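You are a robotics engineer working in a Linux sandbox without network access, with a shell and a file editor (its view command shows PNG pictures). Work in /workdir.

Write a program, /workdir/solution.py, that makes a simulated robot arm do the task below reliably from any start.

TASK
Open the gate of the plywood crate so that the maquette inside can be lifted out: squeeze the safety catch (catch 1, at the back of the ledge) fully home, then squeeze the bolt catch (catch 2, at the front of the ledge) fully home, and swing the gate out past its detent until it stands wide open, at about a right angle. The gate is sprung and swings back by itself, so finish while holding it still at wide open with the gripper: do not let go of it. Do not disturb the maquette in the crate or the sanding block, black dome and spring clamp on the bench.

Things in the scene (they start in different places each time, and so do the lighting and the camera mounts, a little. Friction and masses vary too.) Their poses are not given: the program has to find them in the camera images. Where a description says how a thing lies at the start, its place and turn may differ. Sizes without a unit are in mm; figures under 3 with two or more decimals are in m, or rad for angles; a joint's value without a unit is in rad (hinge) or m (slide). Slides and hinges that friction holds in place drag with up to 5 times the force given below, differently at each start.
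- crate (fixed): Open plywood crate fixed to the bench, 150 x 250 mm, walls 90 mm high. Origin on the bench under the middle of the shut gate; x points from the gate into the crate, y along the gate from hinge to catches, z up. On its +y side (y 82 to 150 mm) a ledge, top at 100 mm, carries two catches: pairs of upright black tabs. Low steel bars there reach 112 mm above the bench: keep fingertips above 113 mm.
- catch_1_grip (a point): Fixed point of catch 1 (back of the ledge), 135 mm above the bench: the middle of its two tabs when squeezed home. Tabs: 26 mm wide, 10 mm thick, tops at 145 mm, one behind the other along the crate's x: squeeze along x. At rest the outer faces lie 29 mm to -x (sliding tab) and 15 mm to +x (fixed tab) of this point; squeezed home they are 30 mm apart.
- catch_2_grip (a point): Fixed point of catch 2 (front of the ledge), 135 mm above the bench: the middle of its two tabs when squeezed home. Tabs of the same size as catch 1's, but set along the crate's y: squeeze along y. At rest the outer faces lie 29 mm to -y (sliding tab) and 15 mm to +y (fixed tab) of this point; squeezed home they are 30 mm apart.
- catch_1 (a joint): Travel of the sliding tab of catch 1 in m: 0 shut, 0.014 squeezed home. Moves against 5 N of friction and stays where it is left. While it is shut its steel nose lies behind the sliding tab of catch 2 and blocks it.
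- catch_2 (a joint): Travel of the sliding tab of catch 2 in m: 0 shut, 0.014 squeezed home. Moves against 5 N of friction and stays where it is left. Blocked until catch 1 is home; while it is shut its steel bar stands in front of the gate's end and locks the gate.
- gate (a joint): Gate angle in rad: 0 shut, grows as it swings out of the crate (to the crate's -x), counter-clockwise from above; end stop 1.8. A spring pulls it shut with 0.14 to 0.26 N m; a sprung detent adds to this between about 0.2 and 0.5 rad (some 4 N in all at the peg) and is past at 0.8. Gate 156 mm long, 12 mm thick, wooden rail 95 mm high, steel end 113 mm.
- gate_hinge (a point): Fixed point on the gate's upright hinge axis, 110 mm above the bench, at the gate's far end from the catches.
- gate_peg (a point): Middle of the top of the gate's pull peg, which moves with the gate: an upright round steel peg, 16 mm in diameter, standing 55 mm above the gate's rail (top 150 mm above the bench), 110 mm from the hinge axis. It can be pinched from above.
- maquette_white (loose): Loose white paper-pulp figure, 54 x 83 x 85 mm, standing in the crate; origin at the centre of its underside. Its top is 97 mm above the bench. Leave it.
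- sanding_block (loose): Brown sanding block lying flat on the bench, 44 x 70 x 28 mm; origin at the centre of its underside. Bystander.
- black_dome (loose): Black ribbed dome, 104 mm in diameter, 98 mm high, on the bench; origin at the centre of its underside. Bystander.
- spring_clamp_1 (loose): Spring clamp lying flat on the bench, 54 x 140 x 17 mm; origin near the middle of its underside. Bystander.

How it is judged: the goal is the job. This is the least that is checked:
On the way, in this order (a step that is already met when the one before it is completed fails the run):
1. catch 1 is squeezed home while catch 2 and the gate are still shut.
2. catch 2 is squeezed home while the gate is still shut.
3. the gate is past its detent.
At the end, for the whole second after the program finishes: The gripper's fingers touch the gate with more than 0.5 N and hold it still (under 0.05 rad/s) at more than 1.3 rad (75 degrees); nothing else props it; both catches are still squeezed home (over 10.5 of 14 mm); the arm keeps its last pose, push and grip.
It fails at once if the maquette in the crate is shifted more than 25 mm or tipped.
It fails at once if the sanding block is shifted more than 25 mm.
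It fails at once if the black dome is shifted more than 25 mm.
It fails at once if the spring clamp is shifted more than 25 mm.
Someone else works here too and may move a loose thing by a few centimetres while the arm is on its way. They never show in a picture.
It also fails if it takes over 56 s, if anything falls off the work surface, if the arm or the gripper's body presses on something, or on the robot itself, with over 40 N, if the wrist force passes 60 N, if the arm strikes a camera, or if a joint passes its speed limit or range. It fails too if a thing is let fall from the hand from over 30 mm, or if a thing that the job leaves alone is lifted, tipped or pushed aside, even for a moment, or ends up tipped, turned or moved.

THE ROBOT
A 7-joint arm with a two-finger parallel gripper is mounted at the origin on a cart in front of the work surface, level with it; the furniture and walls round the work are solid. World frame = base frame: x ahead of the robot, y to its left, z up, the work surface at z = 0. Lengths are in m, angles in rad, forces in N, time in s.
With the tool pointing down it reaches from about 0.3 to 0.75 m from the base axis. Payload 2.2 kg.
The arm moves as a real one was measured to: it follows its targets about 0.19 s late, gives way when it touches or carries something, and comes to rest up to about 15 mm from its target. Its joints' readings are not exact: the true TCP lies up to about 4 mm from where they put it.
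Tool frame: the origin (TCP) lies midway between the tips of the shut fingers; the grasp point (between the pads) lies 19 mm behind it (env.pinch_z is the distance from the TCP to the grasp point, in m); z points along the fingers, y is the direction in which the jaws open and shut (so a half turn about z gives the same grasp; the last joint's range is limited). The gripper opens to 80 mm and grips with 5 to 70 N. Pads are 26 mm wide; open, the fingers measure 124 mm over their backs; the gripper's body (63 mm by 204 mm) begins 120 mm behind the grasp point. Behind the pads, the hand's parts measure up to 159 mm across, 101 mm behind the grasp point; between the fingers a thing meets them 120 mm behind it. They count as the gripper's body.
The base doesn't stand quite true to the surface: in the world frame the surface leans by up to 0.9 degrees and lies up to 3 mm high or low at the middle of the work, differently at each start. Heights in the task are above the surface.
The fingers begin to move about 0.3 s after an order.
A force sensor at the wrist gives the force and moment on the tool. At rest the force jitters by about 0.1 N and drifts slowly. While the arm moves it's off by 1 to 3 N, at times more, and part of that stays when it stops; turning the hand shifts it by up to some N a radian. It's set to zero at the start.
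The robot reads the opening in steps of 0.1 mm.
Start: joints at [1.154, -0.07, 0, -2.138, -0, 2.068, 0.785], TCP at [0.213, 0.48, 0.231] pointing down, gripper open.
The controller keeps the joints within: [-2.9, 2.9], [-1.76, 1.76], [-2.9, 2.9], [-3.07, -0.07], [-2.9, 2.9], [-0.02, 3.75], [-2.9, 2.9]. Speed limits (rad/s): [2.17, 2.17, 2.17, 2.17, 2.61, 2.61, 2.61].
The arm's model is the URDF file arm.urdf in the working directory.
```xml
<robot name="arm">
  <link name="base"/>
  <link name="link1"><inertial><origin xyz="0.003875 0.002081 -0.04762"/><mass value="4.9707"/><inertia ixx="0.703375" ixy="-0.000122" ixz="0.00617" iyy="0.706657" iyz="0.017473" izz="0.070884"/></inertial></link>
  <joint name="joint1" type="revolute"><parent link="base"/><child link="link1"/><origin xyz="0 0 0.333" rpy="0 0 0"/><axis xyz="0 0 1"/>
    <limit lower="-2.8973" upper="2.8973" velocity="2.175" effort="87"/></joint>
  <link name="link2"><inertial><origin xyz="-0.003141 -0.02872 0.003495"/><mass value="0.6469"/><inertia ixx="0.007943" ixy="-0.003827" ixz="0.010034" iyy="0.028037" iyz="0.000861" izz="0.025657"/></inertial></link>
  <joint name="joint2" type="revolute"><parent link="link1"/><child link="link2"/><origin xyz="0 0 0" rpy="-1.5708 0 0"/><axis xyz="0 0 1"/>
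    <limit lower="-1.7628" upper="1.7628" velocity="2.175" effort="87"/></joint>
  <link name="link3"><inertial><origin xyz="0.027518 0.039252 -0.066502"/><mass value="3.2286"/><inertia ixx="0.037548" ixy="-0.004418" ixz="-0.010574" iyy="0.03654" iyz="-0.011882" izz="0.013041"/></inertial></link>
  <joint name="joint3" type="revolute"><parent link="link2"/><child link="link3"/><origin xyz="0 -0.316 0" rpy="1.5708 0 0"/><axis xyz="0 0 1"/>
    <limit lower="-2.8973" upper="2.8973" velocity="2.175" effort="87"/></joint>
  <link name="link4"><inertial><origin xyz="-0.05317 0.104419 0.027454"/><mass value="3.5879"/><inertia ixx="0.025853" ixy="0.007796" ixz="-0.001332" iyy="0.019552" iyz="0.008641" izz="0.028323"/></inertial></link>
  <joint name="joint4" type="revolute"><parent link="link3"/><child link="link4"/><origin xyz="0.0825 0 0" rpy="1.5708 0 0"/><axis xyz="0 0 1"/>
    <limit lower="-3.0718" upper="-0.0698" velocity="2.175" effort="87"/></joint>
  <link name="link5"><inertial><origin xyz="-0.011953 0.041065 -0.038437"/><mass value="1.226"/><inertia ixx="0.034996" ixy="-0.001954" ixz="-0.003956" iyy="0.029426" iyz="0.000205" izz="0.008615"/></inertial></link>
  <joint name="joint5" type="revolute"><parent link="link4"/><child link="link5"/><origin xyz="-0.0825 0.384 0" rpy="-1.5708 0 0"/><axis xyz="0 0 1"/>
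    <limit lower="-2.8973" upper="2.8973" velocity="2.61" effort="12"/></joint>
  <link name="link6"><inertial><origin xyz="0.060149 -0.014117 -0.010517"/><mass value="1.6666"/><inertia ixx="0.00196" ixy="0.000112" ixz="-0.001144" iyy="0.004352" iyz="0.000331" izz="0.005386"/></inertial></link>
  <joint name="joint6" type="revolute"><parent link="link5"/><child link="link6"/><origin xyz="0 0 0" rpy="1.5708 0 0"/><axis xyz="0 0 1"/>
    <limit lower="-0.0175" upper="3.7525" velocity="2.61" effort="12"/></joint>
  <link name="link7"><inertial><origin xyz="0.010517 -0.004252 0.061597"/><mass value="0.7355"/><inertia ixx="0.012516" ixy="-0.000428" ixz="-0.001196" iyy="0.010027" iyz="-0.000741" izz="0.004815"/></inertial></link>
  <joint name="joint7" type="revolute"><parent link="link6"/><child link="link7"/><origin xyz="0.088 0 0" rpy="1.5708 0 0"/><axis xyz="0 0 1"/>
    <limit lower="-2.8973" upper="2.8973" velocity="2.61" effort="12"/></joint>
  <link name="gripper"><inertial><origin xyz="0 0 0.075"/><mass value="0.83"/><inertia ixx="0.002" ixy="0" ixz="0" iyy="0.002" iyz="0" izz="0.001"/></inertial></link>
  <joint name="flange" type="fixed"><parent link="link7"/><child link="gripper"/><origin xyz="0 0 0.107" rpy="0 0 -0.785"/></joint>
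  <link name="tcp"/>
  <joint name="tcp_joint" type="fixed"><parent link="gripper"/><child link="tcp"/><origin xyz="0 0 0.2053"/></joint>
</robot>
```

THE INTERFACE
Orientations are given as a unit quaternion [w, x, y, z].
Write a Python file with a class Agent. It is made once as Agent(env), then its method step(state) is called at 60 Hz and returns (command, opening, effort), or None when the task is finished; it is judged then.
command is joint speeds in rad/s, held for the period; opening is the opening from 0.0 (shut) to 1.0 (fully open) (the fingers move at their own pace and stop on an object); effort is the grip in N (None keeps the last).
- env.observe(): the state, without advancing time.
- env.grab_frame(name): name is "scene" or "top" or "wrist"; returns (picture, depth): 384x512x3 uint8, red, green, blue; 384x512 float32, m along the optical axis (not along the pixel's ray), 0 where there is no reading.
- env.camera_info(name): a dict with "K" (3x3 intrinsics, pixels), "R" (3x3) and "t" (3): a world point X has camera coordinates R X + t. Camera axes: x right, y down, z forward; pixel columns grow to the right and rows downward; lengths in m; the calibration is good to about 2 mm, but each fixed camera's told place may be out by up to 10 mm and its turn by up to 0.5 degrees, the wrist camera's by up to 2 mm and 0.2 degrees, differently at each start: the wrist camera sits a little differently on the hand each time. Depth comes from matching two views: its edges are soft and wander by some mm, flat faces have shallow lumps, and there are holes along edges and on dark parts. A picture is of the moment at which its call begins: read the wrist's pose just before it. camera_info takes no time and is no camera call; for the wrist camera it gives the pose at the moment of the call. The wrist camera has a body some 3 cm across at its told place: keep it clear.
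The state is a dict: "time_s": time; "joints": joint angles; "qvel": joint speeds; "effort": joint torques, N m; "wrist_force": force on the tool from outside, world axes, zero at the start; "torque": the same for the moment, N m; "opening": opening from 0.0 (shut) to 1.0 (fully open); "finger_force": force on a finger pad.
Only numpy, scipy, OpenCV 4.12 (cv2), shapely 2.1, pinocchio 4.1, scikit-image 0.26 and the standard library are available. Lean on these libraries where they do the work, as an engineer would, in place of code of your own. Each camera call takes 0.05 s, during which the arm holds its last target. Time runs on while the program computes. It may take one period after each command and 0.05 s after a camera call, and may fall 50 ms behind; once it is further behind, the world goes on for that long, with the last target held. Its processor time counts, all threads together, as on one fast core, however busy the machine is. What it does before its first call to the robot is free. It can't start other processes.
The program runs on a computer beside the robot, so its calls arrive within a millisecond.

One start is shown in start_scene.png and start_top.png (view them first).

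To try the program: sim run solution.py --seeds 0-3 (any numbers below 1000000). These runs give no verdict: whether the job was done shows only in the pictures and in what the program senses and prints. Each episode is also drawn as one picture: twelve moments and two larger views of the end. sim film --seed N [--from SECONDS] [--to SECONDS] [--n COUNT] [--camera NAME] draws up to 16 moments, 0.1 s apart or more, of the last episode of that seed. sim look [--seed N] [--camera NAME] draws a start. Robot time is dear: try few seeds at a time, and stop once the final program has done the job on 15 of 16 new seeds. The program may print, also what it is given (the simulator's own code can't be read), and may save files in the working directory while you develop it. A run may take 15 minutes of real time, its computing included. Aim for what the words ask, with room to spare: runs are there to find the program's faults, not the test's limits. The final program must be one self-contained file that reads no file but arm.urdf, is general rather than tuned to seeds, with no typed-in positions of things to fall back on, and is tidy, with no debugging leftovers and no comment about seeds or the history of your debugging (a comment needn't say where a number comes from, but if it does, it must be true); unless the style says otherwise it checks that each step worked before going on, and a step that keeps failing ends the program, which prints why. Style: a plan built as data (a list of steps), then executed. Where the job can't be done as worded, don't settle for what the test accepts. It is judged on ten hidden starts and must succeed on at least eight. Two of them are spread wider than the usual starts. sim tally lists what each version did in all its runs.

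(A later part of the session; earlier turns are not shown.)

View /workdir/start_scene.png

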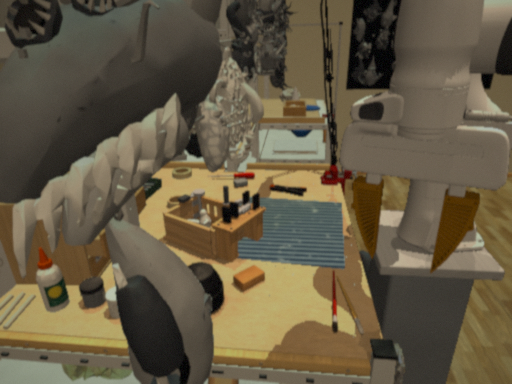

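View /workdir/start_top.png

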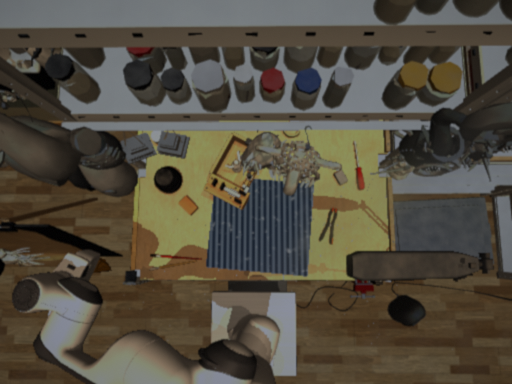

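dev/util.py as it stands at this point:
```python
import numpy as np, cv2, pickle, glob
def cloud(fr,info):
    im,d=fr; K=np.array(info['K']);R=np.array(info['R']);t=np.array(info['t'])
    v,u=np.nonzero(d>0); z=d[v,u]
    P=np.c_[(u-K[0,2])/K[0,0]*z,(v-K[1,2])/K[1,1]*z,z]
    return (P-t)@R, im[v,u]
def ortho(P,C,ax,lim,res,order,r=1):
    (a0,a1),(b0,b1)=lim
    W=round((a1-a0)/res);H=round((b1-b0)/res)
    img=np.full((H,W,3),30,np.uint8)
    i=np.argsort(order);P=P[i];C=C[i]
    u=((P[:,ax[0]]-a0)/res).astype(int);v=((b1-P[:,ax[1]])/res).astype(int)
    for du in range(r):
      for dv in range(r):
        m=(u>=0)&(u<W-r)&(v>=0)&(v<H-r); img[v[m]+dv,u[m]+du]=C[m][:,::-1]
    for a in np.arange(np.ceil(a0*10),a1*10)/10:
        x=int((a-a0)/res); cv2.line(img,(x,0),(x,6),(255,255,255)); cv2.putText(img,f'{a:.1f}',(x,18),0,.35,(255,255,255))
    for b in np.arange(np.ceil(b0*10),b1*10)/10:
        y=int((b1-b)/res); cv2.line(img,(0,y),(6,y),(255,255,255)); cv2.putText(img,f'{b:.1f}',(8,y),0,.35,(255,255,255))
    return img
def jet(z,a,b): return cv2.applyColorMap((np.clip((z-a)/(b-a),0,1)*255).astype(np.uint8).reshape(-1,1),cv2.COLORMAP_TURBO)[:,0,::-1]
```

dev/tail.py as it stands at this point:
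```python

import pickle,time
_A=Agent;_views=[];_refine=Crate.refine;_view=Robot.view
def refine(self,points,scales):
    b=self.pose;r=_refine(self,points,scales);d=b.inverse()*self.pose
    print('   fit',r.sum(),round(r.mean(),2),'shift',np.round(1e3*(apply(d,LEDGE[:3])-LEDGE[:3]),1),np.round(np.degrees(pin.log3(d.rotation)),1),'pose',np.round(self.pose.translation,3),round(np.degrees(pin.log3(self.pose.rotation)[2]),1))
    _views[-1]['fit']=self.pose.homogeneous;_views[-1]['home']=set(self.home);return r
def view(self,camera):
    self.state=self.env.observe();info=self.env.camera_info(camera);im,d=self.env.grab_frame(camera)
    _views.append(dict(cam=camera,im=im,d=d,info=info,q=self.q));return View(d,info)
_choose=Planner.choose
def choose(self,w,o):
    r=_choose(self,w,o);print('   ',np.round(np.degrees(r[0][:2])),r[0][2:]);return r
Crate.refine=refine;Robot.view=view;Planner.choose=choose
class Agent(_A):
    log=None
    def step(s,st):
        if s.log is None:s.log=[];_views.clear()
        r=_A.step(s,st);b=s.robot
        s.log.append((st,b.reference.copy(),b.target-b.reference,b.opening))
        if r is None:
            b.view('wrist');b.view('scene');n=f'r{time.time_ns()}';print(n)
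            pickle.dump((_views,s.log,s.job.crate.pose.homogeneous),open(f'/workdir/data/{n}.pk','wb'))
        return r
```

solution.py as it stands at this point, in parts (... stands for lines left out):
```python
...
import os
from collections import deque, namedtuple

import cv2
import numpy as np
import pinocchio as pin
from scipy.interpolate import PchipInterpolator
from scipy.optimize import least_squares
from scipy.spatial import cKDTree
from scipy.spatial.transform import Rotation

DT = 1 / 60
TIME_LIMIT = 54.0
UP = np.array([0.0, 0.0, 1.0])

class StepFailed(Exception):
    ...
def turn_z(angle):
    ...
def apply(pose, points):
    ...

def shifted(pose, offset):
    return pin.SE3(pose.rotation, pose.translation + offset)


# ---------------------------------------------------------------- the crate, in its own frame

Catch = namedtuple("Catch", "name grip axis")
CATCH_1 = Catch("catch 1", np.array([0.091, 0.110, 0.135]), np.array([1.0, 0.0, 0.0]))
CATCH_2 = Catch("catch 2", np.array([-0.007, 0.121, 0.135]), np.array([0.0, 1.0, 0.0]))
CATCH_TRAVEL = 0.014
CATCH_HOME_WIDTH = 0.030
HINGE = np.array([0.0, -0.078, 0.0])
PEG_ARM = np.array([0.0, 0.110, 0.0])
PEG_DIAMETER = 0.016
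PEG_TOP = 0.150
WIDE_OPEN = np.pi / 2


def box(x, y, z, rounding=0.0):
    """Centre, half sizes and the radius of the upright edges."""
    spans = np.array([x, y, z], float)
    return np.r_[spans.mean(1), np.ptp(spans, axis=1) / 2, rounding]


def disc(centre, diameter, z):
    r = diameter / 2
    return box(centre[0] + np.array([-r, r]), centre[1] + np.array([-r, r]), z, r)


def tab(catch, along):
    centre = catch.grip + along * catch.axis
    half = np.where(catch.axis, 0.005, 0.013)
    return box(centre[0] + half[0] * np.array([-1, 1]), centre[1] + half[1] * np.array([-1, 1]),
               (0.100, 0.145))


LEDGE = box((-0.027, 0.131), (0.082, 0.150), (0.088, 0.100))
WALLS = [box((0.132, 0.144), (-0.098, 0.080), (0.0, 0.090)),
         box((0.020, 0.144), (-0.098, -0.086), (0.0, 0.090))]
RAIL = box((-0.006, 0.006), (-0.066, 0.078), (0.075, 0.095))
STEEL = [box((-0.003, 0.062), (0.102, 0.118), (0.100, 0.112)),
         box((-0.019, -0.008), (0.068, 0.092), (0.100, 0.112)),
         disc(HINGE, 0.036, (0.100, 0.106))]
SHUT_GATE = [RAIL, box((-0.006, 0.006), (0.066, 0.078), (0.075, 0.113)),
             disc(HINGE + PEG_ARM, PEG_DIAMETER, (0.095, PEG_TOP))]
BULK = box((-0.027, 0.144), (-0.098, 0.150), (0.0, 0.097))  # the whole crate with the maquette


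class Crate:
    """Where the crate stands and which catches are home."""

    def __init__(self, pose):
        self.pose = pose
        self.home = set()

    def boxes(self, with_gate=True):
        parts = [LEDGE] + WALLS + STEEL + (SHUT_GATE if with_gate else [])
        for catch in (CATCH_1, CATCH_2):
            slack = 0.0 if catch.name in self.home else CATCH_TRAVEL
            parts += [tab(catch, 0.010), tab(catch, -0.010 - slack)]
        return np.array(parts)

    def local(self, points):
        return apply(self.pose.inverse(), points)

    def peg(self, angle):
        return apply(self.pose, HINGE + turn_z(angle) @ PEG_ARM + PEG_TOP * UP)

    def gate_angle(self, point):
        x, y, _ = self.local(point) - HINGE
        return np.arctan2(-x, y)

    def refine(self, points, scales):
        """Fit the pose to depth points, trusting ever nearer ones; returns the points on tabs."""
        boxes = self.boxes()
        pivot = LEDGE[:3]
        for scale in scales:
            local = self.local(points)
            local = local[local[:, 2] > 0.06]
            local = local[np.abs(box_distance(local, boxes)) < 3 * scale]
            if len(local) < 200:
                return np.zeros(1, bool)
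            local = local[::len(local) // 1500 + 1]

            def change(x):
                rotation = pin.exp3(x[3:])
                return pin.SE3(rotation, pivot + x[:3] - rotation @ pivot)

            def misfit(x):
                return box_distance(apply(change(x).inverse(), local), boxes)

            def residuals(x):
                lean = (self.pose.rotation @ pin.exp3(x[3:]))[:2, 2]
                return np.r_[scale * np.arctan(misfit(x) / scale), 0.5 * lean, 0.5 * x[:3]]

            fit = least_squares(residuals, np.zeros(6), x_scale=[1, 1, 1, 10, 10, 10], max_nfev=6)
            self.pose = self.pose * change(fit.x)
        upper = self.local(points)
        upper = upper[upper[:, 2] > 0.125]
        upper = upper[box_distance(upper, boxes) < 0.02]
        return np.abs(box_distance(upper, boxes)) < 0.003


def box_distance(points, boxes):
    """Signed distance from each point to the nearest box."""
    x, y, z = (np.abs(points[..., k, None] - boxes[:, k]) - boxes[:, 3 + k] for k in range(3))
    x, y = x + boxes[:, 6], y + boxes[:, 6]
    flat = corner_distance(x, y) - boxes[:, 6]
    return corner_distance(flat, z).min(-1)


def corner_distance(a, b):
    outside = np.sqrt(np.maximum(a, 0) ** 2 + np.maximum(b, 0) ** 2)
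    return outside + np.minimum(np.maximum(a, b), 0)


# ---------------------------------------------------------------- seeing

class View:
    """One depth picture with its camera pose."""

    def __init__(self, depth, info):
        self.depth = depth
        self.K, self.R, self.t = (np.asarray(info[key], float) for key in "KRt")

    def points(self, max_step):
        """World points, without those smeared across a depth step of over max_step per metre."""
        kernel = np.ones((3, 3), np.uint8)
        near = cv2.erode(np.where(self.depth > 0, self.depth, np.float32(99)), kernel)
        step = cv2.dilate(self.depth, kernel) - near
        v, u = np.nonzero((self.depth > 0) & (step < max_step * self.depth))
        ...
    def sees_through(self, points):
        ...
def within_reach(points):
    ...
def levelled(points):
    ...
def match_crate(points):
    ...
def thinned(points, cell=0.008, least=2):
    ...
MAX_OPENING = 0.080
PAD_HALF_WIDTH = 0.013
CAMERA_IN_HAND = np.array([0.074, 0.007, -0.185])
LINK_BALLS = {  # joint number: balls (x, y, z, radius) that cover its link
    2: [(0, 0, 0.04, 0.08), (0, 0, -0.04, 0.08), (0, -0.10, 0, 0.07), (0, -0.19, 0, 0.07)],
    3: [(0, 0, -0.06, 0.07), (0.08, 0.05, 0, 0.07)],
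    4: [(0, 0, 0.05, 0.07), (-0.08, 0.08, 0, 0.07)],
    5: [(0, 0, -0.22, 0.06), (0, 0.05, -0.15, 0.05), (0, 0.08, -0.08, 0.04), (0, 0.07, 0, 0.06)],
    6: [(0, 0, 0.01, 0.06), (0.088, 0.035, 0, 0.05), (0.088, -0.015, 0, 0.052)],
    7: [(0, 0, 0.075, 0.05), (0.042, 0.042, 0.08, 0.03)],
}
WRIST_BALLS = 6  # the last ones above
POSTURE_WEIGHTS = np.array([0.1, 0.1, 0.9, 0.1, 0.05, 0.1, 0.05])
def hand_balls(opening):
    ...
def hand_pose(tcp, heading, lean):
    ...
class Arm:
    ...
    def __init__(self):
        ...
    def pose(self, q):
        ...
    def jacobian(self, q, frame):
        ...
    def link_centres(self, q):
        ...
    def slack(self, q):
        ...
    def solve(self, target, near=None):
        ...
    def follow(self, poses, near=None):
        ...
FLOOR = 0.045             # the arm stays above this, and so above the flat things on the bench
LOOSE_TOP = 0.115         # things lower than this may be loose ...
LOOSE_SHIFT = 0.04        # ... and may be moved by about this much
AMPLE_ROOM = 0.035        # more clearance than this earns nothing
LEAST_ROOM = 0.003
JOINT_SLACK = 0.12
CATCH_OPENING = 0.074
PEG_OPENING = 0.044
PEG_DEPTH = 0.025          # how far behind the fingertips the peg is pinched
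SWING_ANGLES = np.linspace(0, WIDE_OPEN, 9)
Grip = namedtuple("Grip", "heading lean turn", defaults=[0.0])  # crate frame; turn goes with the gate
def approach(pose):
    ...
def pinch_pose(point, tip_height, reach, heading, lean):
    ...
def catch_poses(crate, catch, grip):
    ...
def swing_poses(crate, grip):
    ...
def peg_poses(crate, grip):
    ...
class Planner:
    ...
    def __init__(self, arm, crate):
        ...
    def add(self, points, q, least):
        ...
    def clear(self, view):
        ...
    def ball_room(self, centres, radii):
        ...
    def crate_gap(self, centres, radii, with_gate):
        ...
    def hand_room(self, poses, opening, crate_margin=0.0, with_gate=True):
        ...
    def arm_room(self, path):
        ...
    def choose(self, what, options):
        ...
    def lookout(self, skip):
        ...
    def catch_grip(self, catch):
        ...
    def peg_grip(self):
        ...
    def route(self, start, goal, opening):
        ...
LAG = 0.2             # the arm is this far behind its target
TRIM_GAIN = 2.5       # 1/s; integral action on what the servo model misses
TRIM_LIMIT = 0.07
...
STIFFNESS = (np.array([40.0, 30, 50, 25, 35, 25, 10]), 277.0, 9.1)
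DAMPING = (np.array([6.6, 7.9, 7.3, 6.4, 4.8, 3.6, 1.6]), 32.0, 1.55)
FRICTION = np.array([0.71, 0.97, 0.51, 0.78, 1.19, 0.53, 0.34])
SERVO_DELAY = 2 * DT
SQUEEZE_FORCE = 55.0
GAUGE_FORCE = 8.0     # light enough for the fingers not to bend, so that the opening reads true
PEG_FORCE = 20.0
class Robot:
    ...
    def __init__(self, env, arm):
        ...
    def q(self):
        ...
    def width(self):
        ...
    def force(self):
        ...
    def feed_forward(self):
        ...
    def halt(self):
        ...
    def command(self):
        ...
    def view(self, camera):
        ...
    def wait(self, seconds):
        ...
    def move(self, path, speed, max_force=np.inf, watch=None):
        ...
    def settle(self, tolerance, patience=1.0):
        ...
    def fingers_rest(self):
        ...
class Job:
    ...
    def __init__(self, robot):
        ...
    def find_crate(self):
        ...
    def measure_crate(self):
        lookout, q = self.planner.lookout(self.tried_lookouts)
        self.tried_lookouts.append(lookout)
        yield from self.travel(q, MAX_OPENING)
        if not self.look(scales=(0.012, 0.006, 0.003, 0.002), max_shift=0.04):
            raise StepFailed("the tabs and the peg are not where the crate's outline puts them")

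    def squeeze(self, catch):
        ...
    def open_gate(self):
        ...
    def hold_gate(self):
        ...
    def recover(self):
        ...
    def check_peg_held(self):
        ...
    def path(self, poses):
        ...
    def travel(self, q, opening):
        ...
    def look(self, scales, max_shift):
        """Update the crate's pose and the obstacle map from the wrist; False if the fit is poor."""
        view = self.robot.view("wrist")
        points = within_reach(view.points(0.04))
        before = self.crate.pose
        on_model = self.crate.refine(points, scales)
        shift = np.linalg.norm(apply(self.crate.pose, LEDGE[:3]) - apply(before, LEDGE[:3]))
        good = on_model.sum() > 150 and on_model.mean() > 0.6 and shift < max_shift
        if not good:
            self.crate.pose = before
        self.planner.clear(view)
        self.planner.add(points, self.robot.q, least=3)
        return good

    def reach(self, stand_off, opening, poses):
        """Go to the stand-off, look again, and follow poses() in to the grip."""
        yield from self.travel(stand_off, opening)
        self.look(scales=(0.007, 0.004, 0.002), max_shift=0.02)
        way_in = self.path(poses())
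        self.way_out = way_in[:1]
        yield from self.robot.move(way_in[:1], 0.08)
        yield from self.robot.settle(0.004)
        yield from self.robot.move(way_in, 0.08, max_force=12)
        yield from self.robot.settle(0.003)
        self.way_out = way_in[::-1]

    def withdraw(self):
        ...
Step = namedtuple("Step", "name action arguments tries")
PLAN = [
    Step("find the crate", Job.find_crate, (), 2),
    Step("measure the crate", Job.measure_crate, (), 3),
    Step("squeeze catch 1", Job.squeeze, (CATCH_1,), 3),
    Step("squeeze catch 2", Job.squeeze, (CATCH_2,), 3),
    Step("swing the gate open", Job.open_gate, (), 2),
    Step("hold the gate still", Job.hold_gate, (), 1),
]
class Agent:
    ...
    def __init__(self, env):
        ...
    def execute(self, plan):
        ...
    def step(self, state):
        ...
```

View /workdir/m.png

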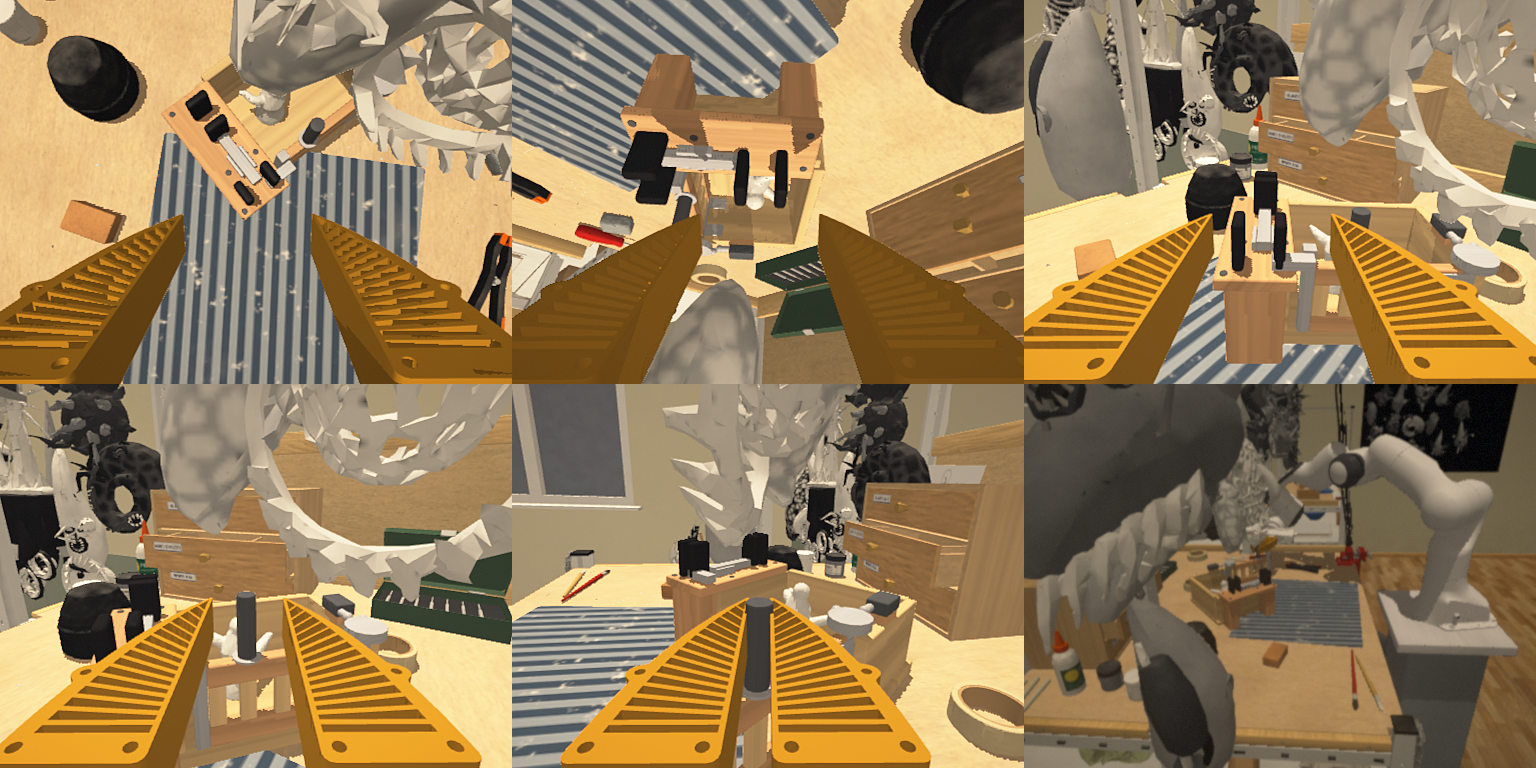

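```bash
cd /workdir; cat > dev/fitv.py <<'E'
import sys;sys.path.insert(0,'.')
from util import *
from solution import *
views,log,H=pickle.load(open(sorted(glob.glob('data/r*.pk'))[int(sys.argv[1])],'rb'))
cols=[]
for v in views:
    if 'fit' not in v: continue
    cr=Crate(pin.SE3(v['fit']));cr.home=v['home'];P=cr.local(View(v['d'],v['info']).points(.04))
    P=P[(P[:,2]>.02)&(P[:,2]<.16)&(P[:,0]>-.04)&(P[:,0]<.17)&(abs(P[:,1]-.025)<.14)];B=cr.boxes();d=box_distance(P,B);C=jet(d,-.006,.006)
    col=[]
    for ax,L,o in(((0,1),((-.06,.22),(-.11,.17)),P[:,2]),((1,2),((-.11,.17),(.02,.16)),-P[:,0]),((0,2),((-.06,.22),(.02,.16)),P[:,1])):
        r=.0006;im=ortho(P,C,ax,L,r,o,1)
        for b in B:
            f=lambda s:(int((b[ax[0]]+s*b[3+ax[0]]-L[0][0])/r),int((L[1][1]-b[ax[1]]-s*b[3+ax[1]])/r))
            cv2.rectangle(im,f(-1),f(1),(255,255,255))
        col.append(im)
    cols.append(np.vstack(col))
cv2.imwrite('m.png',np.hstack(cols))
E
python dev/fitv.py -1
```

View /workdir/m.png

View /workdir/pics/film_19_0.png

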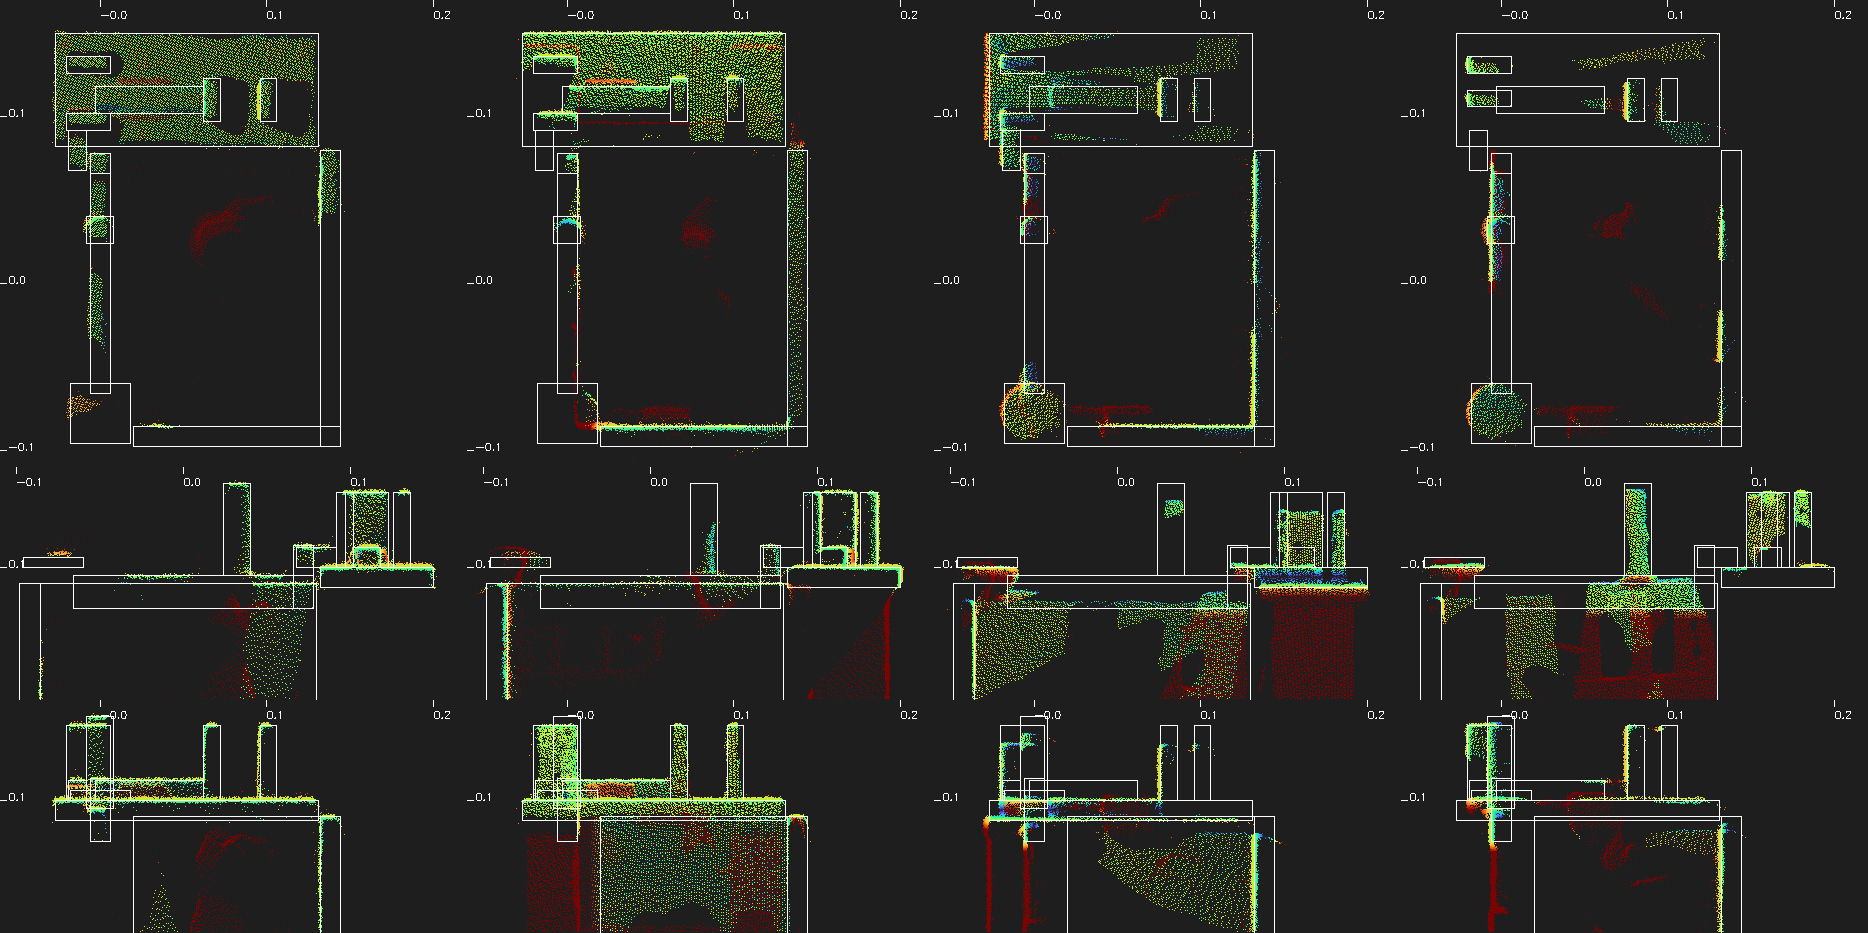

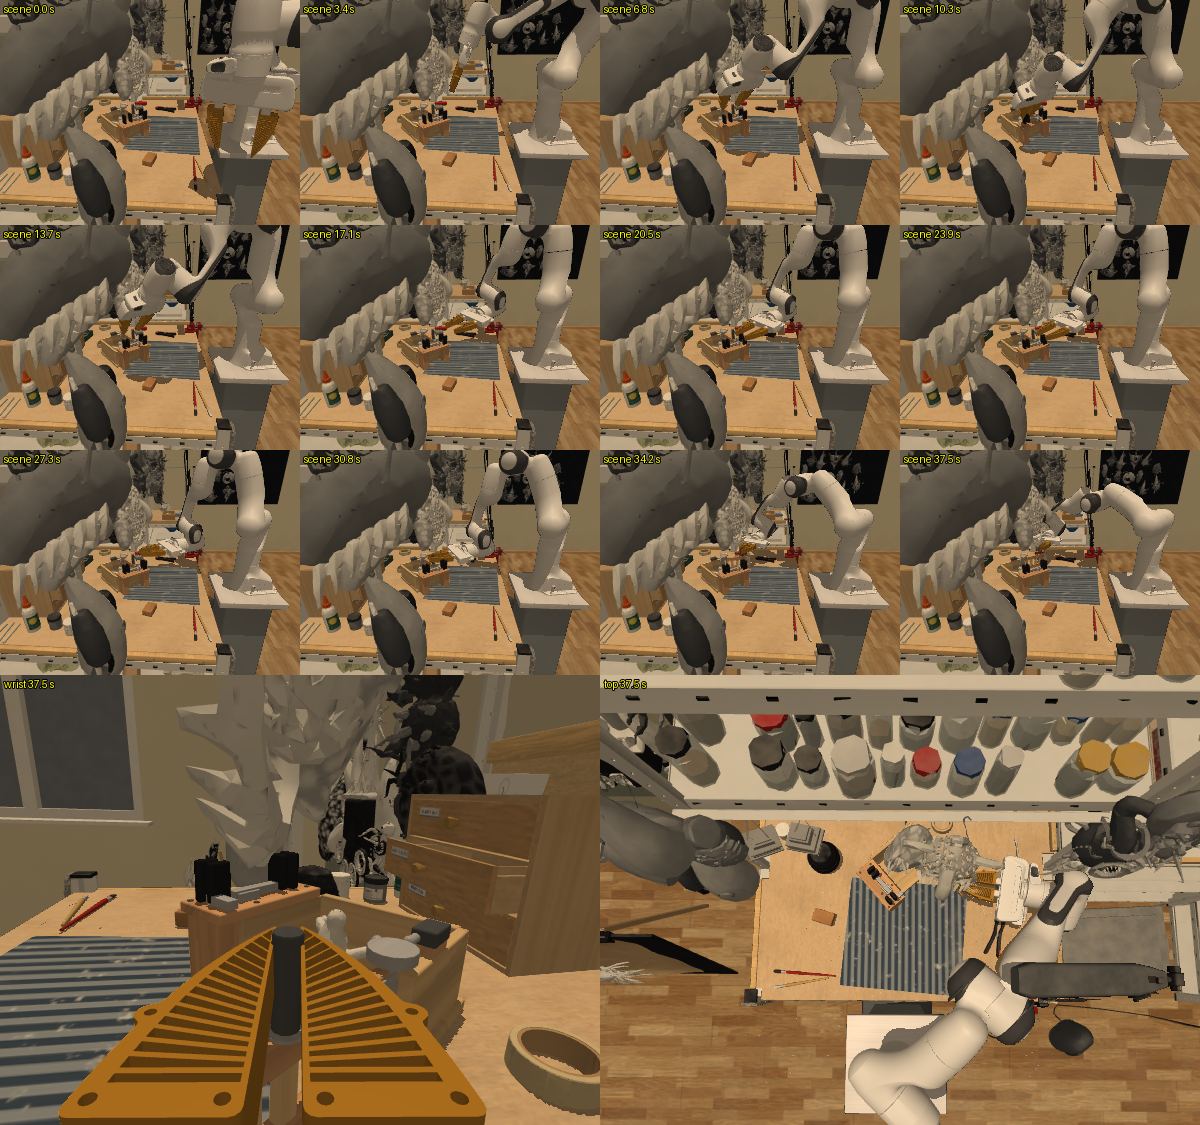

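```bash
cd /workdir; python - <<'E'
s=open('solution.py').read()
def rep(a,b):
    global s
    assert s.count(a)==1,a
    s=s.replace(a,b)
a=s.index('Catch = namedtuple');b=s.index('def box_distance')
s=s[:a]+'''def box(x, y, z, rounding=0.0):
    """Centre, half sizes and the radius of the upright edges."""
    spans = np.array([x, y, z], float)
    return np.r_[spans.mean(1), np.ptp(spans, axis=1) / 2, rounding]


def disc(centre, diameter, z):
    r = diameter / 2
    return box(centre[0] + np.array([-r, r]), centre[1] + np.array([-r, r]), z, r)


Catch = namedtuple("Catch", "name grip axis bar")  # bar: its steel part, while the catch is shut
CATCH_1 = Catch("catch 1", np.array([0.091, 0.110, 0.135]), np.array([1.0, 0.0, 0.0]),
                box((-0.003, 0.062), (0.102, 0.118), (0.100, 0.112)))
CATCH_2 = Catch("catch 2", np.array([-0.007, 0.121, 0.135]), np.array([0.0, 1.0, 0.0]),
                box((-0.019, -0.008), (0.068, 0.092), (0.100, 0.112)))
CATCH_TRAVEL = 0.014
CATCH_HOME_WIDTH = 0.030
HINGE = np.array([0.0, -0.078, 0.0])
PEG_ARM = np.array([0.0, 0.110, 0.0])
PEG_DIAMETER = 0.016
PEG_TOP = 0.150
WIDE_OPEN = np.pi / 2

LEDGE = box((-0.027, 0.131), (0.082, 0.150), (0.088, 0.100))
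WALLS = [box((0.132, 0.144), (-0.098, 0.080), (0.0, 0.090)),
         box((0.020, 0.144), (-0.098, -0.086), (0.0, 0.090))]
HINGE_CAP = disc(HINGE, 0.036, (0.100, 0.110))
RAIL = box((-0.006, 0.006), (-0.066, 0.078), (0.075, 0.095))
SHUT_GATE = [RAIL, box((-0.006, 0.006), (0.066, 0.078), (0.075, 0.113)),
             disc(HINGE + PEG_ARM, PEG_DIAMETER, (0.095, PEG_TOP))]
BULK = box((-0.027, 0.144), (-0.098, 0.150), (0.0, 0.097))  # the whole crate with the maquette


def catch_boxes(catch, travel):
    tab = np.r_[catch.grip[:2], 0.1225, np.where(catch.axis[:2], 0.005, 0.013), 0.0225, 0.0]
    along = np.r_[catch.axis, np.zeros(4)]
    return [tab + 0.010 * along, tab + (travel - 0.024) * along, catch.bar + travel * along]


class Crate:
    """Where the crate stands and which catches are home."""

    def __init__(self, pose):
        self.pose = pose
        self.home = set()

    def boxes(self, with_gate=True):
        parts = [LEDGE, HINGE_CAP] + WALLS + (SHUT_GATE if with_gate else [])
        for catch in (CATCH_1, CATCH_2):
            parts += catch_boxes(catch, CATCH_TRAVEL * (catch.name in self.home))
        return np.array(parts)

    def local(self, points):
        return apply(self.pose.inverse(), points)

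    def peg(self, angle):
        return apply(self.pose, HINGE + turn_z(angle) @ PEG_ARM + PEG_TOP * UP)

    def gate_angle(self, point):
        x, y, _ = self.local(point) - HINGE
        return np.arctan2(-x, y)

    def faces_towards(self, eye):
        """Lower and upper corners of the flat faces that are turned to the eye."""
        eye = self.local(eye)
        faces = []
        for part in self.boxes():
            centre, half, rounded = part[:3], part[3:6], part[6] > 0
            for axis in np.flatnonzero((np.abs(eye - centre) > half) & (not rounded)):
                face = np.array([centre - half, centre + half])
                face[:, axis] = face[int(eye[axis] > centre[axis]), axis]
                faces.append(face)
        return np.moveaxis(faces, 1, 0)

    def refine(self, points, eye, scales):
        """Fit the pose to depth points, trusting ever nearer ones (iterative closest point)."""
        lower, upper = self.faces_towards(eye)
        pivot = LEDGE[:3]
        points = points[box_distance(self.local(points), BULK[None]) < 0.07]
        for scale in np.repeat(scales, 5):
            local = self.local(points)
            local = local[local[:, 2] > 0.08]
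            local = local[::len(local) // 1500 + 1]
            offsets = local[:, None] - np.clip(local[:, None], lower, upper)
            offsets = offsets[np.arange(len(local)), (offsets ** 2).sum(2).argmin(1)]
            misfit = np.linalg.norm(offsets, axis=1) + 1e-9
            normals = offsets / misfit[:, None]
            weights = 1 / (1 + (misfit / scale) ** 2)
            rows = np.c_[normals, np.cross(local - pivot, normals)] * weights[:, None]
            upright = 0.5 * np.eye(6)[3:5]
            lean = np.cross(UP, self.pose.rotation[2])[:2]
            damping = np.diag([1, 1, 1, 0.1, 0.1, 0.1])
            step = np.linalg.lstsq(np.vstack([rows, upright, damping]),
                                   np.r_[misfit * weights, 0.5 * lean, np.zeros(6)], rcond=None)[0]
            rotation = pin.exp3(step[3:])
            self.pose = self.pose * pin.SE3(rotation, pivot + step[:3] - rotation @ pivot)

    def agreement(self, points):
        """How many points lie about the tabs and the peg, and the share of them on the model."""
        local = self.local(points)
        local = local[(local[:, 2] > 0.097) & (local[:, 2] < PEG_TOP + 0.01)]
        misfit = np.abs(box_distance(local, self.boxes()))
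        near = misfit < 0.015
        return np.sum(near & (local[:, 2] > 0.12)), np.sum(misfit < 0.003) / max(near.sum(), 1)


'''+s[b:]
rep("from scipy.optimize import least_squares\n","")
rep('''        on_model = self.crate.refine(points, scales)
''','''        self.crate.refine(points, -view.R.T @ view.t, scales)
        count, share = self.crate.agreement(points)
''')
rep("on_model.sum() > 150 and on_model.mean() > 0.6","count > 150 and share > 0.75")
rep("scales=(0.007, 0.004, 0.002), max_shift=0.02","scales=(0.010, 0.005, 0.002), max_shift=0.02")
rep("scales=(0.012, 0.006, 0.003, 0.002)","scales=(0.020, 0.010, 0.005, 0.002)")
open('solution.py','w').write(s)
s=open('dev/tail.py').read()
rep("def refine(self,points,scales):\n    b=self.pose;r=_refine(self,points,scales)","def refine(self,points,eye,scales):\n    b=self.pose;r=_refine(self,points,eye,scales);a=self.agreement(points)")
rep("r.sum(),round(r.mean(),2)","a[0],round(a[1],2)")
open('dev/tail.py','w').write(s)
E
cat > dev/refit.py <<'E'
import sys,time;sys.path.insert(0,'.')
from util import *
from solution import *
np.set_printoptions(precision=1,suppress=True,linewidth=170)
rng=np.random.default_rng(0)
for f in sorted(glob.glob('data/r*.pk'))[int(sys.argv[1]):]:
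  views,log,H=pickle.load(open(f,'rb'));prev=None
  for v in views:
    if 'fit' not in v: continue
    V=View(v['d'],v['info']);P=within_reach(V.points(.04));eye=-V.R.T@V.t
    cr=Crate(prev or pin.SE3(v['fit']));cr.home=v['home'];t=time.process_time();cr.refine(P,eye,(.01,.005,.002));t=time.process_time()-t;T=cr.pose
    d=(prev or T).inverse()*T;prev=T;ag=cr.agreement(P);e=[]
    for k in range(8):
        x=rng.normal(size=3);cr.pose=T*pin.SE3(pin.exp3(rng.normal(size=3)*.02),x/np.linalg.norm(x)*.015);cr.refine(P,eye,(.01,.005,.002))
        e.append(np.linalg.norm(apply(cr.pose,LEDGE[:3])-apply(T,LEDGE[:3]))*1e3)
    print(ag[0],round(ag[1],2),(apply(d,LEDGE[:3])-LEDGE[:3])*1e3,np.degrees(pin.log3(d.rotation)),np.degrees(T.rotation[:2,2]),round(t,2),np.array(e))
    v['fit']=T.homogeneous
  pickle.dump((views,log,H),open(f,'wb'))
E
OMP_NUM_THREADS=1 python dev/refit.py -1; python dev/fitv.py -1
```

View /workdir/m.png

```text
1082 0.99 [-0.  0.  0.] [-0. -0.  0.] [ 0.1 -0.4] 0.04 [1.2 0.4 0.5 0.5 0.5 0.5 1.2 0.8]
2189 0.98 [ 7.9 -1.4  2.9] [-0.5 -0.6 -0.6] [-0.7 -0.4] 0.05 [0.1 0.3 0.3 0.1 0.1 0.1 0.4 0.4]
1370 0.88 [-7.1  9.4 -7.7] [0.7 1.  1.9] [ 0.5 -0.3] 0.04 [0.1 0.1 0.4 1.  0.2 0.1 0.1 0.1]
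2031 0.9 [ 1.1 -0.2  3.6] [-0.7 -0.4  0.2] [-0.3 -0. ] 0.04 [ 0.2  0.1  0.1 10.   1.1  0.3  0.3  1.2]
```

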